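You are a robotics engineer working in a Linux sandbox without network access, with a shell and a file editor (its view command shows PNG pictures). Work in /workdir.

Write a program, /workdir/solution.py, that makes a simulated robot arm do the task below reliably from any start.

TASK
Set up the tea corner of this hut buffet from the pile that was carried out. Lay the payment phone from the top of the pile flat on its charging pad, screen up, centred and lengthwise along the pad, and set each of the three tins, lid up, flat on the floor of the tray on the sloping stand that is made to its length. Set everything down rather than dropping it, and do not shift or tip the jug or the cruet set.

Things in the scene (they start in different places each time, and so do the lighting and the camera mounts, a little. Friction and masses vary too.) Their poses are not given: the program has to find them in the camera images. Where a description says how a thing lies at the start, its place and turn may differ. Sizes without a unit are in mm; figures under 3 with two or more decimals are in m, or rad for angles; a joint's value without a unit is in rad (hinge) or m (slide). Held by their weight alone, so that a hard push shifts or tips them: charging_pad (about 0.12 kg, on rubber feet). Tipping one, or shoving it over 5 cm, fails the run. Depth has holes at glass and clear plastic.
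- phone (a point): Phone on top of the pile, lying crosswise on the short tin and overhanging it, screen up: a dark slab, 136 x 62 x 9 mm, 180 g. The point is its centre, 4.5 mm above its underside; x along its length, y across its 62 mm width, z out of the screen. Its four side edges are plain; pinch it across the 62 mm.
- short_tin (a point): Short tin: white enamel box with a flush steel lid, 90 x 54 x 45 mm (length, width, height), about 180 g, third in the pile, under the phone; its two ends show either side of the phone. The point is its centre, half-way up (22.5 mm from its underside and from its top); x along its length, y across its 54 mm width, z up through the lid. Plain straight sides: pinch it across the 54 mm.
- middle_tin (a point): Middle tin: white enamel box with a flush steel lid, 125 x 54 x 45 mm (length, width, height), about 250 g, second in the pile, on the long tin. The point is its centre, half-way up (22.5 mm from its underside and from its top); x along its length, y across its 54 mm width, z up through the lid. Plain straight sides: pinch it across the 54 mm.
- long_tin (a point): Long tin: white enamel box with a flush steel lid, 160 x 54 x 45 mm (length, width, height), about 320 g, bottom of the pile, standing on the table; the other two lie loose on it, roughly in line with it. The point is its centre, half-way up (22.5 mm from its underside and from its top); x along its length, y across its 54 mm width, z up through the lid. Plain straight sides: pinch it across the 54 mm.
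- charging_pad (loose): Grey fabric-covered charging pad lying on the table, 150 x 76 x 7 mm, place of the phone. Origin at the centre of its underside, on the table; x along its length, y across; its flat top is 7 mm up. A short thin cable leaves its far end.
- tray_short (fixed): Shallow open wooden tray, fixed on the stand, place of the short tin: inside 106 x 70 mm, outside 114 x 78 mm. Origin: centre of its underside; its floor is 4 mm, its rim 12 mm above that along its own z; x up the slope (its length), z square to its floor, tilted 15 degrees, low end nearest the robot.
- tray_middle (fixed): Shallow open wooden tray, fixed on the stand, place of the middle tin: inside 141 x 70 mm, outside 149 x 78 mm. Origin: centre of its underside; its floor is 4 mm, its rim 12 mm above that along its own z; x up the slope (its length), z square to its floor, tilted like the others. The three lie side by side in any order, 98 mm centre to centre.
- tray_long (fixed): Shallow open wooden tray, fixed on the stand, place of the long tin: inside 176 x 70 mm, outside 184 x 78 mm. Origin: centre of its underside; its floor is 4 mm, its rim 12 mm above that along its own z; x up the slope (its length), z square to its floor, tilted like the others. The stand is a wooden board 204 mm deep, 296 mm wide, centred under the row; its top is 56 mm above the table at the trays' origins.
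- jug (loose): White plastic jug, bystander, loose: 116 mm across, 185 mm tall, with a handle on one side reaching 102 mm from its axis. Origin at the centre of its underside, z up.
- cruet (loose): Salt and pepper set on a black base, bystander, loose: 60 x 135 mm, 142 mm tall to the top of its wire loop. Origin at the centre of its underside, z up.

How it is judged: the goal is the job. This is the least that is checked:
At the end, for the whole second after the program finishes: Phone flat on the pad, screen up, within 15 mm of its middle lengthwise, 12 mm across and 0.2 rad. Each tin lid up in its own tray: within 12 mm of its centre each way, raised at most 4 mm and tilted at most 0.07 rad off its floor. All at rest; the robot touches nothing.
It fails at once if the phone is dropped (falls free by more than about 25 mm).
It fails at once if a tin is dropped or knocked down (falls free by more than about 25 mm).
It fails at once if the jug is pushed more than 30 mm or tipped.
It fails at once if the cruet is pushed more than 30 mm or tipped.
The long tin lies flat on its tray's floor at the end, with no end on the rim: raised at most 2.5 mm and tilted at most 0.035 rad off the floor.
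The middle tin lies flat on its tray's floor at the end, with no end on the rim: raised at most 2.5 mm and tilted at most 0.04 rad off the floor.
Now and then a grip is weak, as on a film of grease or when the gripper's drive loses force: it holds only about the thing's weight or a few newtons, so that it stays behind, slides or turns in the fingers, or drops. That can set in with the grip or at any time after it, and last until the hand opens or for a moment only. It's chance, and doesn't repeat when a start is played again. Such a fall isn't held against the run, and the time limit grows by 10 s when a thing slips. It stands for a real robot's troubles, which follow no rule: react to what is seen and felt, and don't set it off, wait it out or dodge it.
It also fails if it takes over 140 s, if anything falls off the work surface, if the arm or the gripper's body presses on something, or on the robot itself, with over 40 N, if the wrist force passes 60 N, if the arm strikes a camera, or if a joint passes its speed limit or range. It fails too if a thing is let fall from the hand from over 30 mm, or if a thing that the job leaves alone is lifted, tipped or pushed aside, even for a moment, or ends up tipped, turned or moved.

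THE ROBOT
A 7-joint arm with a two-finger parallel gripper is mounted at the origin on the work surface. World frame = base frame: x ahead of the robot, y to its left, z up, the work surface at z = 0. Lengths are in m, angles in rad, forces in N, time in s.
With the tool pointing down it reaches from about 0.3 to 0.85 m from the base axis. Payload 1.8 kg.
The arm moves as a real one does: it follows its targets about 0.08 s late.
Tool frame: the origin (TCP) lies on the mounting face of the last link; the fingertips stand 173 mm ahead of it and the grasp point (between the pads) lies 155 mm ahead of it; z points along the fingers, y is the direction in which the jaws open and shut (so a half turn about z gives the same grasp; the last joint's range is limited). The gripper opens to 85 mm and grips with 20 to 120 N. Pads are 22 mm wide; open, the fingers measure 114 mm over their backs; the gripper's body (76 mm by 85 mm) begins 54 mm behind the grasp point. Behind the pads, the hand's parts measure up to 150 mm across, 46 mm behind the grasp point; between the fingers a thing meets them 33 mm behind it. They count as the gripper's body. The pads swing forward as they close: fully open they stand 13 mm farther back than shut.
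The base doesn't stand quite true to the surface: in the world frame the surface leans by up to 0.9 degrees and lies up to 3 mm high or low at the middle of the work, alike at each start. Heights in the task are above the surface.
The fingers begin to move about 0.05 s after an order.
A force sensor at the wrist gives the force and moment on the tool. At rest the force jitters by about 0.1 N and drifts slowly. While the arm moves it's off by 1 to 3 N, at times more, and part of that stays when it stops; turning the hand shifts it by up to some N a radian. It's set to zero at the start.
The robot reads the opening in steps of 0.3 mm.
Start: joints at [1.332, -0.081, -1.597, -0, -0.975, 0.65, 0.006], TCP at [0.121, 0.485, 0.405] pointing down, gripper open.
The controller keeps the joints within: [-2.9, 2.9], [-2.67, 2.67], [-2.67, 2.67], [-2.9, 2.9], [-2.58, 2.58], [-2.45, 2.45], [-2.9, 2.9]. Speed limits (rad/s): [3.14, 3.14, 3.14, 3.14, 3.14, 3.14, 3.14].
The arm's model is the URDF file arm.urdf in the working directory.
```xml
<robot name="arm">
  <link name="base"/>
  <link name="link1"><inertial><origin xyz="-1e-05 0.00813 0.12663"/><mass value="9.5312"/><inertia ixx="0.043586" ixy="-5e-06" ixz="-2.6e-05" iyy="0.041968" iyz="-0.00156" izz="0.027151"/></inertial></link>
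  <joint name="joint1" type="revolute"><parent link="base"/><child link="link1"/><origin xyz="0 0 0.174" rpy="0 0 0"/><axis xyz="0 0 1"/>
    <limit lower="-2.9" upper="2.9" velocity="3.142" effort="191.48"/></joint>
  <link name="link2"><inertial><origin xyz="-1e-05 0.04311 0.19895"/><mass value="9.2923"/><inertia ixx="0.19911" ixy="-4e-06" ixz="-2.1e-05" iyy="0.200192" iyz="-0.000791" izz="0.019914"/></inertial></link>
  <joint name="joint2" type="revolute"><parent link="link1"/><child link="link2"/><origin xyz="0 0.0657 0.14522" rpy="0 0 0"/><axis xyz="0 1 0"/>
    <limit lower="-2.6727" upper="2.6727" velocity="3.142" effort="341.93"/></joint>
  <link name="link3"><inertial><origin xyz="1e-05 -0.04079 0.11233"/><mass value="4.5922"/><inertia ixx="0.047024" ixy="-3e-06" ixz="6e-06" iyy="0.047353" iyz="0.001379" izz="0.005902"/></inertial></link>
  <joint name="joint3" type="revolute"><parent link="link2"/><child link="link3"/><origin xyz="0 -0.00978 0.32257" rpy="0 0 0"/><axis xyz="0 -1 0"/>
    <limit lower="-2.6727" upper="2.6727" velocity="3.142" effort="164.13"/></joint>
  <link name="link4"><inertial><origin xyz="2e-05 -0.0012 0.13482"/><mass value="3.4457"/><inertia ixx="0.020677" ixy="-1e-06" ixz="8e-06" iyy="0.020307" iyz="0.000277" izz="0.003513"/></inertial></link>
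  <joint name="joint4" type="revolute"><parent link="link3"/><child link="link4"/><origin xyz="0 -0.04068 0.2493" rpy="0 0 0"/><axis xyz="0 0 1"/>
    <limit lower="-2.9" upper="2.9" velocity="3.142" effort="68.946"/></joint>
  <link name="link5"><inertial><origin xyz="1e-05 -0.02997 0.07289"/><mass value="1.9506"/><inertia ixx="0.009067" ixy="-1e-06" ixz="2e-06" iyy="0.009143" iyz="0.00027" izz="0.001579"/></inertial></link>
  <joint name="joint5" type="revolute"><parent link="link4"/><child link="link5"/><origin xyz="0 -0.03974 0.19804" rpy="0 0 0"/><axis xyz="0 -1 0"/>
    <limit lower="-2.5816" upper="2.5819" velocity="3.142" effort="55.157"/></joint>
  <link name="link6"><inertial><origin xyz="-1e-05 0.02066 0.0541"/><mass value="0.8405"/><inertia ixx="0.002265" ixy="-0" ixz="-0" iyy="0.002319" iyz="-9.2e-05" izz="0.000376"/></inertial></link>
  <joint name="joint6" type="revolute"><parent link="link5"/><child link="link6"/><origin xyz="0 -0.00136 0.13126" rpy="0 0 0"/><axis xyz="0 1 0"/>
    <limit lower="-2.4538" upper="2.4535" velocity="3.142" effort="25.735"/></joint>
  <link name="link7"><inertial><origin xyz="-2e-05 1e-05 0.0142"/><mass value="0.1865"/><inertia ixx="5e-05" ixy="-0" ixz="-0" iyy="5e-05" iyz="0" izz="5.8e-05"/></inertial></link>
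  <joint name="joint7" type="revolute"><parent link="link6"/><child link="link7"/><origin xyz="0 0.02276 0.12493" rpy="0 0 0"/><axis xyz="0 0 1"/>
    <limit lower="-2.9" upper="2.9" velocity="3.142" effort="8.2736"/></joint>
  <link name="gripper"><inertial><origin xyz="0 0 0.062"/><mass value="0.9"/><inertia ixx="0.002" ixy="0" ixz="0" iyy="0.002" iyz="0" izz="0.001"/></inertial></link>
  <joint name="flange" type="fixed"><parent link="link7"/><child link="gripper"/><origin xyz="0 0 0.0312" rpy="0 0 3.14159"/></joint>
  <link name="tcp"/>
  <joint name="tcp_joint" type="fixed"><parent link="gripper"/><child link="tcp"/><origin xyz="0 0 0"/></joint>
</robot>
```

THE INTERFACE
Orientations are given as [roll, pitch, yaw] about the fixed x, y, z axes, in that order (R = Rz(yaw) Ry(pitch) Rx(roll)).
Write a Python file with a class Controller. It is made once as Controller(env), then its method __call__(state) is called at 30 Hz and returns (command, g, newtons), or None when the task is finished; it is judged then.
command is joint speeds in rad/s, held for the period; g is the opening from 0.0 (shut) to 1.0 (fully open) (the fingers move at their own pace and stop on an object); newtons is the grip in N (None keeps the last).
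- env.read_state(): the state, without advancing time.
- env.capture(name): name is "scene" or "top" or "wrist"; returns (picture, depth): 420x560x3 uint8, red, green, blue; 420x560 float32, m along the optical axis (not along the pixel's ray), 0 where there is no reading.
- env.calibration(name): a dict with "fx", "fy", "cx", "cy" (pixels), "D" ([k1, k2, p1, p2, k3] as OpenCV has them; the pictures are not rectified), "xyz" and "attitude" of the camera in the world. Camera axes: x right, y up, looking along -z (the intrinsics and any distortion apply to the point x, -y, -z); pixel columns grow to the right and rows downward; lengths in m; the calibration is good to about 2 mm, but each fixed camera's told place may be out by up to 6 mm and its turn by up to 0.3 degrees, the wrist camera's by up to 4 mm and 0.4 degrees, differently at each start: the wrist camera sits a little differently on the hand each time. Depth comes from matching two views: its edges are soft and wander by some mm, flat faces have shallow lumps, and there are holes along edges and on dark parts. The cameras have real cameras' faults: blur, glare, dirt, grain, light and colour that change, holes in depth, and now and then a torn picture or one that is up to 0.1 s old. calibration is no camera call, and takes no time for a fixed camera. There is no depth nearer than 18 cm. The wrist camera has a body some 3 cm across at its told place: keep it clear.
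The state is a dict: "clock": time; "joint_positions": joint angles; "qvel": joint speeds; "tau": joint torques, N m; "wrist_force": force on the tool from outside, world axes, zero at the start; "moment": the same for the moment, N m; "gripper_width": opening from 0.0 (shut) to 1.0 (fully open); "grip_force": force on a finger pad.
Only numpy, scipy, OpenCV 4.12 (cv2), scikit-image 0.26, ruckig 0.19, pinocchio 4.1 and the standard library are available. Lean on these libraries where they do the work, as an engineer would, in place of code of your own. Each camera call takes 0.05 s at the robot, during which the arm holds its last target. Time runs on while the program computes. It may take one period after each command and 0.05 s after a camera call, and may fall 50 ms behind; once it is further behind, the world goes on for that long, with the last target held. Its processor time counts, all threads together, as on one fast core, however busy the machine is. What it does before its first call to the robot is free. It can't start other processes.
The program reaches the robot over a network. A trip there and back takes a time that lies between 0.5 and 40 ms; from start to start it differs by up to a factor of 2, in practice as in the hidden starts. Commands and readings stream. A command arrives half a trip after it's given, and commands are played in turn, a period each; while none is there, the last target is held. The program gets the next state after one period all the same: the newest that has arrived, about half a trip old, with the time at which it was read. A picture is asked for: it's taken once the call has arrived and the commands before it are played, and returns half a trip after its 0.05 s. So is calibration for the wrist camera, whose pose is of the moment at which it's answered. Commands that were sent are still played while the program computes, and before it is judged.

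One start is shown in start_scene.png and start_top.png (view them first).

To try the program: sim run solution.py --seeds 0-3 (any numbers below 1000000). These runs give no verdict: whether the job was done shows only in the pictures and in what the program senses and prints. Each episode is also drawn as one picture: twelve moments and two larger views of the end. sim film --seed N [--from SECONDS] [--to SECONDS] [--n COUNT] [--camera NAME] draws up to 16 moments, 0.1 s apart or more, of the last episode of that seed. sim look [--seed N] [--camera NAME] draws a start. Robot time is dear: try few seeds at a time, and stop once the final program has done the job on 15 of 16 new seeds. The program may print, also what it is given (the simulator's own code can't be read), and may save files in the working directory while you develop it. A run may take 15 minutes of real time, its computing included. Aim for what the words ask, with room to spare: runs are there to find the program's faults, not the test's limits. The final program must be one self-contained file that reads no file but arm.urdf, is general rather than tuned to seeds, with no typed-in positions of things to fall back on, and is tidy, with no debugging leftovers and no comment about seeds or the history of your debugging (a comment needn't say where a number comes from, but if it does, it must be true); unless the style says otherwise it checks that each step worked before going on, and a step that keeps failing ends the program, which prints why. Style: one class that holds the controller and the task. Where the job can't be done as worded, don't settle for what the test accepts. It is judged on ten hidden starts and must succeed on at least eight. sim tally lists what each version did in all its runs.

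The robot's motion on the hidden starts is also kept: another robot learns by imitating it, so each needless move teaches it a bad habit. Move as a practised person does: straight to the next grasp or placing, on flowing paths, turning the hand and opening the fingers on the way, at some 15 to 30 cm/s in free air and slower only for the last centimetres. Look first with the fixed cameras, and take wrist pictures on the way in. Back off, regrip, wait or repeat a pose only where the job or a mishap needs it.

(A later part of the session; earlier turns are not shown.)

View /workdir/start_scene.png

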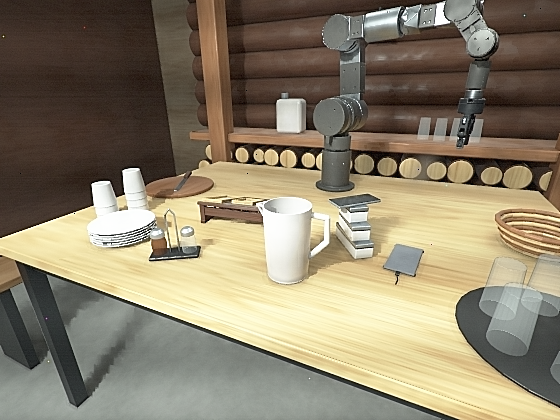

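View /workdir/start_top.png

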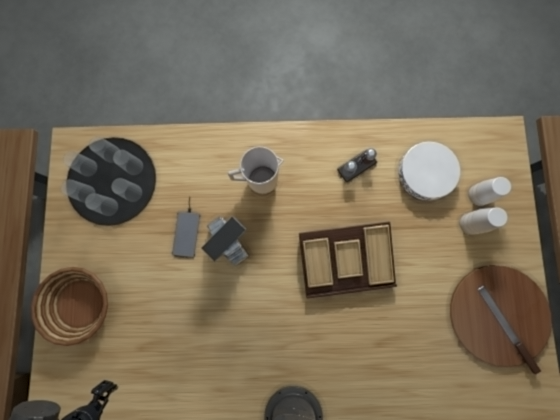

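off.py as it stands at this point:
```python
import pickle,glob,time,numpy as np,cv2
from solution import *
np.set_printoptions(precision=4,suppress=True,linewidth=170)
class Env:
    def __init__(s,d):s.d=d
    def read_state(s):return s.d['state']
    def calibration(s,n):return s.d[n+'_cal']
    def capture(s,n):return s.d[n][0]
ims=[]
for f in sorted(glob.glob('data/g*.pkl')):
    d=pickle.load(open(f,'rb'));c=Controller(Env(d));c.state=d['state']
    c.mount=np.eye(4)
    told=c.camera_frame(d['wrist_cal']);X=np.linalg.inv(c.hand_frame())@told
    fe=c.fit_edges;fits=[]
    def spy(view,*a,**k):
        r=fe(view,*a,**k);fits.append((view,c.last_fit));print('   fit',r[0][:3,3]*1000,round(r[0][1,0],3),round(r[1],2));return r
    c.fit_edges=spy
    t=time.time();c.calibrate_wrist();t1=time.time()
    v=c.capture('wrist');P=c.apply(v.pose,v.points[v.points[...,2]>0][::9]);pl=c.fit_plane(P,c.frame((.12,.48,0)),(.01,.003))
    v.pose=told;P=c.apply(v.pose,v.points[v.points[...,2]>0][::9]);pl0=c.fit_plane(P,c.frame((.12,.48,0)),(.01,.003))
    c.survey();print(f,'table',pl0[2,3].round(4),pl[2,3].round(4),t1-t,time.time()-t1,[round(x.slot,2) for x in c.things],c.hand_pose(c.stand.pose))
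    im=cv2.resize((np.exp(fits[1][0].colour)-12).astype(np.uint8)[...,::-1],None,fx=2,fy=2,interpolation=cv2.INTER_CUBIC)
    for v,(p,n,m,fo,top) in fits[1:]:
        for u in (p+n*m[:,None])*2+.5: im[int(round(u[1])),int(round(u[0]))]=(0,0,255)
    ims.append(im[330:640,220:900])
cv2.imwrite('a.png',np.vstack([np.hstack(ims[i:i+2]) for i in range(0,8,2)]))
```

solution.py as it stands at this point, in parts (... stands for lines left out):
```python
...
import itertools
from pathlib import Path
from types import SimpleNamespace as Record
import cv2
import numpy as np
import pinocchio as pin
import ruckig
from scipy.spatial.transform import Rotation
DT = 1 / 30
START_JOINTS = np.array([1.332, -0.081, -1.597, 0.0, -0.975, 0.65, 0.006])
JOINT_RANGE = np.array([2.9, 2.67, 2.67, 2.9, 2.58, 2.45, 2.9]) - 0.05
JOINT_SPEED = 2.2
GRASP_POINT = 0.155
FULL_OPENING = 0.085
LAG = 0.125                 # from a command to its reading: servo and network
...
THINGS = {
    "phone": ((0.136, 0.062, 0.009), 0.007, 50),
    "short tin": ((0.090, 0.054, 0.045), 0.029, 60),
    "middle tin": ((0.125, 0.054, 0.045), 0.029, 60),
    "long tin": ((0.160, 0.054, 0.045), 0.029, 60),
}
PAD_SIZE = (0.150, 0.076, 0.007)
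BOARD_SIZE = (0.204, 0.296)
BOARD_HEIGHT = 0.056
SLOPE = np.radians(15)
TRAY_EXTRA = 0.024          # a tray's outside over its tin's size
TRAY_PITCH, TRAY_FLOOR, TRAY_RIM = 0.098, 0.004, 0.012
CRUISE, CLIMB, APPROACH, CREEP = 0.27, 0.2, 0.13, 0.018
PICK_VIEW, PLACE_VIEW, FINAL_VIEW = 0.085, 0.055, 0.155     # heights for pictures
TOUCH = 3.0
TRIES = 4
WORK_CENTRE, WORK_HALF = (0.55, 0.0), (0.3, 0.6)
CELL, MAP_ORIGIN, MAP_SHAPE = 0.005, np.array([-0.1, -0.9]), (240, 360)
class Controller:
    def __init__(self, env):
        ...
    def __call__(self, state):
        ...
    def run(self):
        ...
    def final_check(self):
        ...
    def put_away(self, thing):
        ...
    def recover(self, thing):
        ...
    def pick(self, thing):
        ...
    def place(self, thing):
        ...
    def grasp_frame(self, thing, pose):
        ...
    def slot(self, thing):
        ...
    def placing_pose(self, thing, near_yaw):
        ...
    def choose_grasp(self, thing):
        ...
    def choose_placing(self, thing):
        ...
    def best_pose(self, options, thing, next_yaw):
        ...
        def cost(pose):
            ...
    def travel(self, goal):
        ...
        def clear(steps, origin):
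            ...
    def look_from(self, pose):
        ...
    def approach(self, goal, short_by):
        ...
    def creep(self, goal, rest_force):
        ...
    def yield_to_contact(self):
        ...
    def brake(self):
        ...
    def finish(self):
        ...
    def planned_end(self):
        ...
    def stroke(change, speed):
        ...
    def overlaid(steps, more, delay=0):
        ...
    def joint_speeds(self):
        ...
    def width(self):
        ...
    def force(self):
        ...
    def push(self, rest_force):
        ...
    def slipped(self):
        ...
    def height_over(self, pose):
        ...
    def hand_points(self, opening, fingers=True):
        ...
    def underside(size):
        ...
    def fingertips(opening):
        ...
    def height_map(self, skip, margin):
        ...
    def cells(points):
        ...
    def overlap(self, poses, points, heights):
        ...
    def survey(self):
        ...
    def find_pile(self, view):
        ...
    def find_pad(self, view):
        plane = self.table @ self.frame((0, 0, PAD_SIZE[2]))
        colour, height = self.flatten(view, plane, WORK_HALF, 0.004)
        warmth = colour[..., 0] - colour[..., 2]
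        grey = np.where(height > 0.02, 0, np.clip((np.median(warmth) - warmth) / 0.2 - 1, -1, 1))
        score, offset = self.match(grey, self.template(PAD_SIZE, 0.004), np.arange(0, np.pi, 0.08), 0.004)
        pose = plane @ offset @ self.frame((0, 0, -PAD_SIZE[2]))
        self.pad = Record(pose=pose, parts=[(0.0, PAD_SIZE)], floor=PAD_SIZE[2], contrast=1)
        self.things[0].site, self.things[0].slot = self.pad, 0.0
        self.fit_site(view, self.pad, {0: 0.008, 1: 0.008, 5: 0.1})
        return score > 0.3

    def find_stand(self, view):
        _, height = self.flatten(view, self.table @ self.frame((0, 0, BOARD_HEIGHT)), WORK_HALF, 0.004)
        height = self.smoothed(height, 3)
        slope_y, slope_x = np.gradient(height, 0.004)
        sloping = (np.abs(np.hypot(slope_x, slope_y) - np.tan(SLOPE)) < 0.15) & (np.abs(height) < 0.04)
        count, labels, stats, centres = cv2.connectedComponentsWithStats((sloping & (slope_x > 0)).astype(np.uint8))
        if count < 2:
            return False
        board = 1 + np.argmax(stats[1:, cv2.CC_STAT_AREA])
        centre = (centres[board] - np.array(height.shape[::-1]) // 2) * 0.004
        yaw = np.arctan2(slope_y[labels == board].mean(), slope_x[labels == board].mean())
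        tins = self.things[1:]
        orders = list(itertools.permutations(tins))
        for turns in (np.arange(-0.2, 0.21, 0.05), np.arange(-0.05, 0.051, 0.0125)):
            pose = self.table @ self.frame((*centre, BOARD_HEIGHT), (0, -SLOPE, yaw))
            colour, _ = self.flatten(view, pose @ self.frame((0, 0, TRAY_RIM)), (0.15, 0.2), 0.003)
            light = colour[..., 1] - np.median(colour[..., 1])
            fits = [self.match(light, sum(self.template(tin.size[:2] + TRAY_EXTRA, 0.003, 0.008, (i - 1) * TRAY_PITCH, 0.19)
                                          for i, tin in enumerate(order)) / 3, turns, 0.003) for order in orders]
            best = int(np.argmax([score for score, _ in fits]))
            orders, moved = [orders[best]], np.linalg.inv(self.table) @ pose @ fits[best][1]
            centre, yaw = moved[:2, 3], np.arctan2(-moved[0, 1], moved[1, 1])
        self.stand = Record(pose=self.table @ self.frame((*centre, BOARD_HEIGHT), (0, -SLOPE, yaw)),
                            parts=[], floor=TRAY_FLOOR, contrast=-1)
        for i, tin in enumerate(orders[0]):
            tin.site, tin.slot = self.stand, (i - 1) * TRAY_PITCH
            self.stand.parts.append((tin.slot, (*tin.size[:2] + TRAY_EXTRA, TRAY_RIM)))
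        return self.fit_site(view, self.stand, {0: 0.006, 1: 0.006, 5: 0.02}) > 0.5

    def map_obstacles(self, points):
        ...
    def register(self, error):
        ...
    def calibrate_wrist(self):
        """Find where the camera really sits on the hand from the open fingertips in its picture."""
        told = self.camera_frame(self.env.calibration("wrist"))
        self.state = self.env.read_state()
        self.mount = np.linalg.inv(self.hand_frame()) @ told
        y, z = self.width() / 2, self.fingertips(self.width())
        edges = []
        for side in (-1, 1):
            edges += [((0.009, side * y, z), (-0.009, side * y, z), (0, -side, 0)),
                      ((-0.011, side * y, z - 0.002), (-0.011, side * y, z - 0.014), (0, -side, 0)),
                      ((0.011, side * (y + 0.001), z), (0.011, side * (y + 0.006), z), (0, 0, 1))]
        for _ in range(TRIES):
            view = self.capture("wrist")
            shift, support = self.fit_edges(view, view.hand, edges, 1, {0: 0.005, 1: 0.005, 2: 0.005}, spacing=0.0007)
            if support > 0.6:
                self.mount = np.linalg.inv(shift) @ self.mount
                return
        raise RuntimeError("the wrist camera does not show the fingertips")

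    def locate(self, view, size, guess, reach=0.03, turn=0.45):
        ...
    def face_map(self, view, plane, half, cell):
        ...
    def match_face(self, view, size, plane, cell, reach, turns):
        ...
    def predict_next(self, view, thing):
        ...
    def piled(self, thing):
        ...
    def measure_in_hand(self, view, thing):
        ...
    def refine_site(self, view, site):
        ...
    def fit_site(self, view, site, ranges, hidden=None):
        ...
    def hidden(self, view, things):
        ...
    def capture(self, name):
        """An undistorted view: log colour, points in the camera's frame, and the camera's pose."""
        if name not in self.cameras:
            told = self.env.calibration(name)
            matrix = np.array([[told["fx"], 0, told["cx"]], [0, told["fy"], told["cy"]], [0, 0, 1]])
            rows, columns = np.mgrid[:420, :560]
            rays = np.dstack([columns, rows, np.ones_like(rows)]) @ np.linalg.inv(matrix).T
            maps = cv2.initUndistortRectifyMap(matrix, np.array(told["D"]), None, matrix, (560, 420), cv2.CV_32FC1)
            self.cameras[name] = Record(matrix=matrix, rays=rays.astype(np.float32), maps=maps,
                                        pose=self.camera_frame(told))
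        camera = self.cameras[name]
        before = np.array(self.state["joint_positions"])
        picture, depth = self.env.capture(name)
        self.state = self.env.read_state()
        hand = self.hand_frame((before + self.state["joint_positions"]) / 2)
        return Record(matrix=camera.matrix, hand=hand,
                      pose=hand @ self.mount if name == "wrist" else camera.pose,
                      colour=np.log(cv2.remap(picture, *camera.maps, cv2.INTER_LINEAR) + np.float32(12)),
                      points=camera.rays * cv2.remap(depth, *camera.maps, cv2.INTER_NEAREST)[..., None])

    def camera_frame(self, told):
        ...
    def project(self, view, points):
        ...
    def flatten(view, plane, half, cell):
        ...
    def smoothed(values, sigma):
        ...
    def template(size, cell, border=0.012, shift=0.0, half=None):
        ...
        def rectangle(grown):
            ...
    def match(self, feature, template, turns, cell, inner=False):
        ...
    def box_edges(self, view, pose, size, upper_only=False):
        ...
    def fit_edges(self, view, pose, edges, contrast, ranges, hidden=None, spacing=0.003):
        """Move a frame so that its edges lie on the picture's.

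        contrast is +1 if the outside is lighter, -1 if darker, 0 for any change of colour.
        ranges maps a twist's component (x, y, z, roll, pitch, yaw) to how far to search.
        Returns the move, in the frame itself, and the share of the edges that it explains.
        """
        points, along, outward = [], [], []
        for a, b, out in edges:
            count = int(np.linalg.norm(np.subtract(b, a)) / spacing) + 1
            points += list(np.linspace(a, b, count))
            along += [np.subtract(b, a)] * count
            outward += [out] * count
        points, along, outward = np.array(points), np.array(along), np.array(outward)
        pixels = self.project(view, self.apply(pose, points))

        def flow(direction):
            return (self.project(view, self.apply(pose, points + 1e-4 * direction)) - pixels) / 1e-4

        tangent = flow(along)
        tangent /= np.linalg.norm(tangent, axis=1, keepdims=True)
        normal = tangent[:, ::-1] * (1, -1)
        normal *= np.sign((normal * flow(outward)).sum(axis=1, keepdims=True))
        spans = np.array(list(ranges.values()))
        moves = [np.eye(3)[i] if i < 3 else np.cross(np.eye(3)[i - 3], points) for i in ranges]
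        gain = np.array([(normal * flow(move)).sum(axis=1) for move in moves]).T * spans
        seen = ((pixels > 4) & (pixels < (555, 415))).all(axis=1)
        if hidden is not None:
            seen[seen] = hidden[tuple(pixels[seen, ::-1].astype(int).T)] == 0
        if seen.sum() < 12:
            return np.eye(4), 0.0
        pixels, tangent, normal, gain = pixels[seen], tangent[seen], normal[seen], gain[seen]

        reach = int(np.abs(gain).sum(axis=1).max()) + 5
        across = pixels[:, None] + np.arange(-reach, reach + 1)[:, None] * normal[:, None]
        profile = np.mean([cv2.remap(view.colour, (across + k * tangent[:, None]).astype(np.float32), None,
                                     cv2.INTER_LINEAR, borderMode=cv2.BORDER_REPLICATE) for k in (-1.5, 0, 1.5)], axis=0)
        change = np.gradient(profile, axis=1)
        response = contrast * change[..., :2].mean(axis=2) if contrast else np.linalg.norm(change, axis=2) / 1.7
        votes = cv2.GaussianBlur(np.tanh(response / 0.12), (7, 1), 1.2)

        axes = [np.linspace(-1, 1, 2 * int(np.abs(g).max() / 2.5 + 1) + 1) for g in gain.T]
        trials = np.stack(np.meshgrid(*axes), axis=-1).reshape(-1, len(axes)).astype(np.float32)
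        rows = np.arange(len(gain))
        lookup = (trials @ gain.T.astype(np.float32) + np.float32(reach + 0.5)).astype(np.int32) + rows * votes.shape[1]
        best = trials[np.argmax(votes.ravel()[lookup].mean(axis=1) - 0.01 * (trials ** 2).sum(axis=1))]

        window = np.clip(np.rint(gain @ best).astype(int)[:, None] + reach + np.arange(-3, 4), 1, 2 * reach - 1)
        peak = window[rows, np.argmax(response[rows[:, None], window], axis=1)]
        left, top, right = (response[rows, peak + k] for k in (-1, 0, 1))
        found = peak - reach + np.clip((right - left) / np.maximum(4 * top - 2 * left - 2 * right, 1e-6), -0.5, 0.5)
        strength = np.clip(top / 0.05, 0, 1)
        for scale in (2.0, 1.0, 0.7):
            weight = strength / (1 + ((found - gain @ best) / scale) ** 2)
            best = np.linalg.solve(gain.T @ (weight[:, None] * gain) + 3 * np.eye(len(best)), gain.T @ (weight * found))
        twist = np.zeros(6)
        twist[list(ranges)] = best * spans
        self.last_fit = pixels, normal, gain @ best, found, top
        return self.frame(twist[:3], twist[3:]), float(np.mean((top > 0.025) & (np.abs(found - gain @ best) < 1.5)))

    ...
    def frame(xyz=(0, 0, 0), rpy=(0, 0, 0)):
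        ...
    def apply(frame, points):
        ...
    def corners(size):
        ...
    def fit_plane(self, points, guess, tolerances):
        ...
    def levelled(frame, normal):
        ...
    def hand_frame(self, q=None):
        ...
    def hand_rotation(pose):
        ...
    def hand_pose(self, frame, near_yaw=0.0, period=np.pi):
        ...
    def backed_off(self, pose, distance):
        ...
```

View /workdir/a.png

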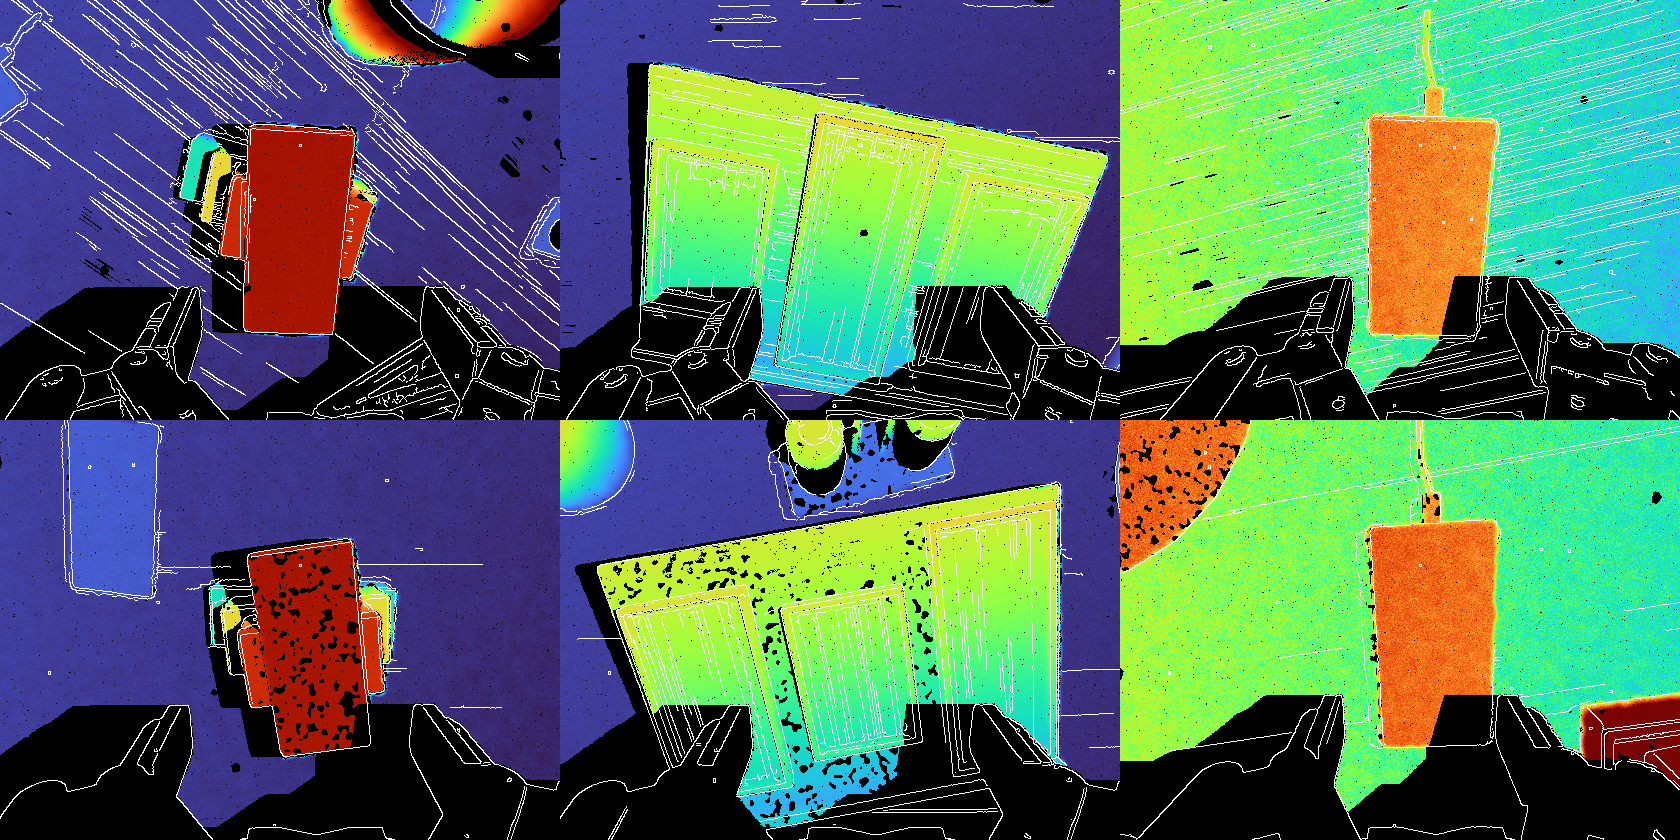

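```bash
cd /workdir; python - <<'E'
s=open('solution.py').read()
s=s.replace('''        change = np.gradient(profile, axis=1)
        response = contrast * change[..., :2].mean(axis=2) if contrast else np.linalg.norm(change, axis=2) / 1.7
''','''        change = np.gradient(profile, axis=1)
        response = contrast * change[..., :2].mean(axis=2) if contrast else np.linalg.norm(change, axis=2) / 1.7
        level = cv2.blur(profile[..., :2].mean(axis=2), (11, 1)) + 12
''')
s=s.replace("np.tanh(response / 0.12)","np.tanh(response / level / 0.12)")
s=s.replace("        strength = np.clip(top / 0.05, 0, 1)\n","        top = top / level[rows, peak]\n        strength = np.clip(top / 0.05, 0, 1)\n")
s=s.replace("colour=np.log(cv2.remap(picture, *camera.maps, cv2.INTER_LINEAR) + np.float32(12))","colour=cv2.remap(picture, *camera.maps, cv2.INTER_LINEAR).astype(np.float32)")
s=s.replace("warmth = colour[..., 0] - colour[..., 2]","warmth = np.log((colour[..., 0] + 8) / (colour[..., 2] + 8))")
s=s.replace("light = colour[..., 1] - np.median(colour[..., 1])","light = np.log((colour[..., 1] + 8) / (np.median(colour[..., 1]) + 8))")
s=s.replace("An undistorted view: log colour","An undistorted view: colour")
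s=s.replace("if support > 0.6:\n                self.mount","if support > 0.3:\n                self.mount")
open('solution.py','w').write(s)
s=open('off.py').read()
s=s.replace("(np.exp(fits[1][0].colour)-12)","fits[1][0].colour")
s=s.replace("ims=[]","ims=[];fi=[]")
s=s.replace("    ims.append(","""    v,(p,n,m,fo,top)=fits[0];print((fo-m)[::3].round(1))
    w=cv2.resize((255*(v.colour/255)**.6).astype(np.uint8)[...,::-1],None,fx=5,fy=5,interpolation=cv2.INTER_CUBIC)
    for u in (p+n*m[:,None])*5+2: cv2.circle(w,(int(round(u[0])),int(round(u[1]))),1,(0,0,255))
    fi.append(np.hstack([w[1350:1750,800:1100],w[1350:1750,1950:2250]]))
    ims.append(""")
s+="cv2.imwrite('b.png',np.vstack([np.hstack(fi[i:i+2]) for i in range(0,8,2)]))\n"
open('off.py','w').write(s)
E
python off.py
```

View /workdir/a.png

View /workdir/b.png

```text
   fit [-0.8561 -2.4745 -2.0377] 0.0 0.78
   fit [-1.6784 -1.2265  0.    ] 0.139 0.98
   fit [ 0.6516 -0.2781  0.    ] -0.022 0.88
   fit [ 0.4872 -2.095   0.    ] -0.003 0.88
data/g0_922.pkl table 0.0013 -0.0008 0.022458553314208984 0.2266523838043213 [0.0, 0.0, 0.1, -0.1] [ 0.6243 -0.1655  0.0488  0.0544 -0.2662  0.1789]
[-2.9 -0.2  0.3  0.3  0.3  0.4  0.3  0.3  0.3 -1.7 -0.9 -0.5 -0.5 -0.6 -0.5 -5.  -3.5 -3.8 -0.9  0.4  0.2  0.5  0.3  0.3  0.3  0.2 -1.8 -1.2 -1.1 -1.2 -1.  -1.1 -3.2
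 -3.4 -3.5]
   fit [-1.5995  0.858  -1.1887] 0.0 0.77
   fit [3.8159 1.0911 0.    ] -0.026 0.96
   fit [ 1.4103 -1.7941  0.    ] 0.006 0.95
   fit [ 1.9722 -1.3302  0.    ] 0.002 1.0
data/g1_923.pkl table -0.0023 -0.0035 0.016922950744628906 0.22510409355163574 [0.0, -0.1, 0.1, 0.0] [ 0.5341 -0.3179  0.0612 -0.0401 -0.267  -0.1659]
[ 3.  -0.4  0.3  0.3  0.3  0.3  0.3  0.2  0.3 -1.3 -0.6 -0.4 -0.5 -0.6 -0.6 -4.5 -4.4 -4.5 -1.4 -0.2  0.2  0.1  0.2  0.2  0.1  0.1 -2.7 -1.3 -0.3 -0.  -0.   0.  -5.3
 -5.3 -5.3]
   fit [-0.1817  0.3225 -3.021 ] 0.0 0.79
   fit [3.467  5.9397 0.    ] -0.018 0.98
   fit [5.6363 0.2788 0.    ] 0.023 0.89
   fit [-0.7501 -0.6922  0.    ] 0.002 1.0
data/g2_920.pkl table 0.0026 -0.0004 0.009833574295043945 0.22136998176574707 [0.0, -0.1, 0.0, 0.1] [ 0.5206 -0.2416  0.0626  0.0064 -0.268   0.0346]
[-0.4  0.3  0.4  0.4  0.5  0.6  0.7  0.5  0.3 -1.8 -1.4 -1.4 -1.4 -1.4 -1.4 -0.8 -1.4 -1.1 -0.   0.2  0.3  0.3  0.2  0.1  0.1 -0.  -3.  -3.  -2.7 -2.7 -2.7 -2.9 -2.2
 -0.5 -0.8]
   fit [-0.2797  1.4992 -2.5398] 0.0 0.75
   fit [-1.6796 -2.495   0.    ] -0.056 0.91
   fit [ 3.4434 -0.3321  0.    ] -0.026 0.89
   fit [ 1.1079 -2.863   0.    ] -0.004 1.0
data/g3_921.pkl table 0.0011 -0.0015 0.014743804931640625 0.23408222198486328 [0.0, 0.1, -0.1, 0.0] [ 0.4796 -0.3174  0.0618 -0.0484 -0.262  -0.1979]
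[-2.3 -1.6 -0.3 -0.2 -0.2 -0.1  0.  -0.1 -0.1 -0.6  0.   0.4  0.5  0.6  0.6  0.4 -1.3  1.5 -1.  -0.1  0.3  0.3  0.2  0.2  0.   0.1 -3.2 -1.7 -0.6 -0.   0.   0.1  5.2
 -0.6  2.6]
   fit [1.6948 0.3669 1.2741] 0.0 0.83
   fit [-1.5647  3.109   0.    ] 0.024 0.98
   fit [-7.0763 -0.7355  0.    ] 0.073 0.72
   fit [0.884  1.4842 0.    ] -0.006 1.0
data/g4_2496.pkl table -0.0025 -0.0012 0.01081705093383789 0.2276318073272705 [0.0, 0.0, 0.1, -0.1] [ 0.6737 -0.0963  0.0479 -0.0383 -0.2654 -0.1714]
[ 0.2  0.3  0.4  0.3  0.3  0.3  0.2 -0.3 -0.9 -0.3 -0.3 -0.4 -0.4 -0.4 -0.3 -4.1 -4.1 -4.2  0.9  1.   0.9  0.8  0.6  0.7  0.  -1.3 -1.  -0.9 -0.9 -0.9 -0.8 -0.8 -3.2
 -3.3 -3.2]
   fit [ 1.4723  1.49   -4.3211] 0.0 0.81
   fit [3.7525 0.0727 0.    ] 0.011 1.0
   fit [-5.2356 -1.5085  0.    ] -0.004 0.87
   fit [-0.3547 -0.9631  0.    ] -0.008 1.0
data/g5_2502.pkl table 0.0036 -0.0006 0.017245054244995117 0.2254633903503418 [0.0, -0.1, 0.1, 0.0] [ 0.4836 -0.2184  0.0567 -0.0109 -0.2714 -0.048 ]
[ 0.5 -0.4 -0.  -0.1  0.1  0.  -0.1  0.1  0.  -0.6 -0.1  0.   0.2  0.1  0.1 -5.6 -5.6 -5.6 -0.4  0.5  0.4  0.4  0.2  0.2  0.2  0.1 -3.1 -1.7 -0.7 -0.3 -0.3 -0.3 -3.1
 -5.6 -5.3]
   fit [3.252  1.0074 0.1172] 0.0 0.81
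   fit [-0.4452 -4.4715  0.    ] -0.024 0.98
   fit [-3.1608  0.2837  0.    ] 0.016 0.82
   fit [ 1.4811 -3.0943  0.    ] -0.004 0.98
data/g6_2499.pkl table -0.0024 -0.0022 0.010725975036621094 0.22472882270812988 [0.0, 0.1, -0.1, 0.0] [ 0.6282 -0.2038  0.0514 -0.0206 -0.269  -0.0903]
[ 0.9  1.   0.7  0.9  0.9  0.9  0.4 -0.3 -1.  -0.8 -0.8 -0.9 -0.8 -0.8 -0.8 -2.5 -2.5 -2.8  0.5  0.4  0.4  0.4  0.6  0.3 -0.7 -2.3 -1.  -1.1 -1.2 -1.1 -1.2 -1.3 -4.2
 -3.  -3.4]
   fit [ 1.1484 -0.8432 -2.6266] 0.0 0.84
   fit [-3.5465  1.4647  0.    ] 0.025 0.97
   fit [ 2.6687 -0.2785  0.    ] -0.018 0.86
   fit [ 0.4747 -1.3362  0.    ] -0.018 1.0
data/g7_2503.pkl table -0.0014 -0.004 0.011608123779296875 0.2283318042755127 [0.0, -0.1, 0.0, 0.1] [ 0.5867 -0.2528  0.0553 -0.0205 -0.2737 -0.1029]
[-1.  -0.1 -0.   0.1  0.   0.2  0.1  0.2  0.  -0.6 -0.1 -0.  -0.  -0.   0.  -4.9 -4.7 -4.7  0.1  0.5  0.5  0.3  0.2  0.2  0.2 -0.1 -1.7 -1.  -0.7 -0.7 -0.9 -0.8 -3.9
 -4.  -4. ]
```

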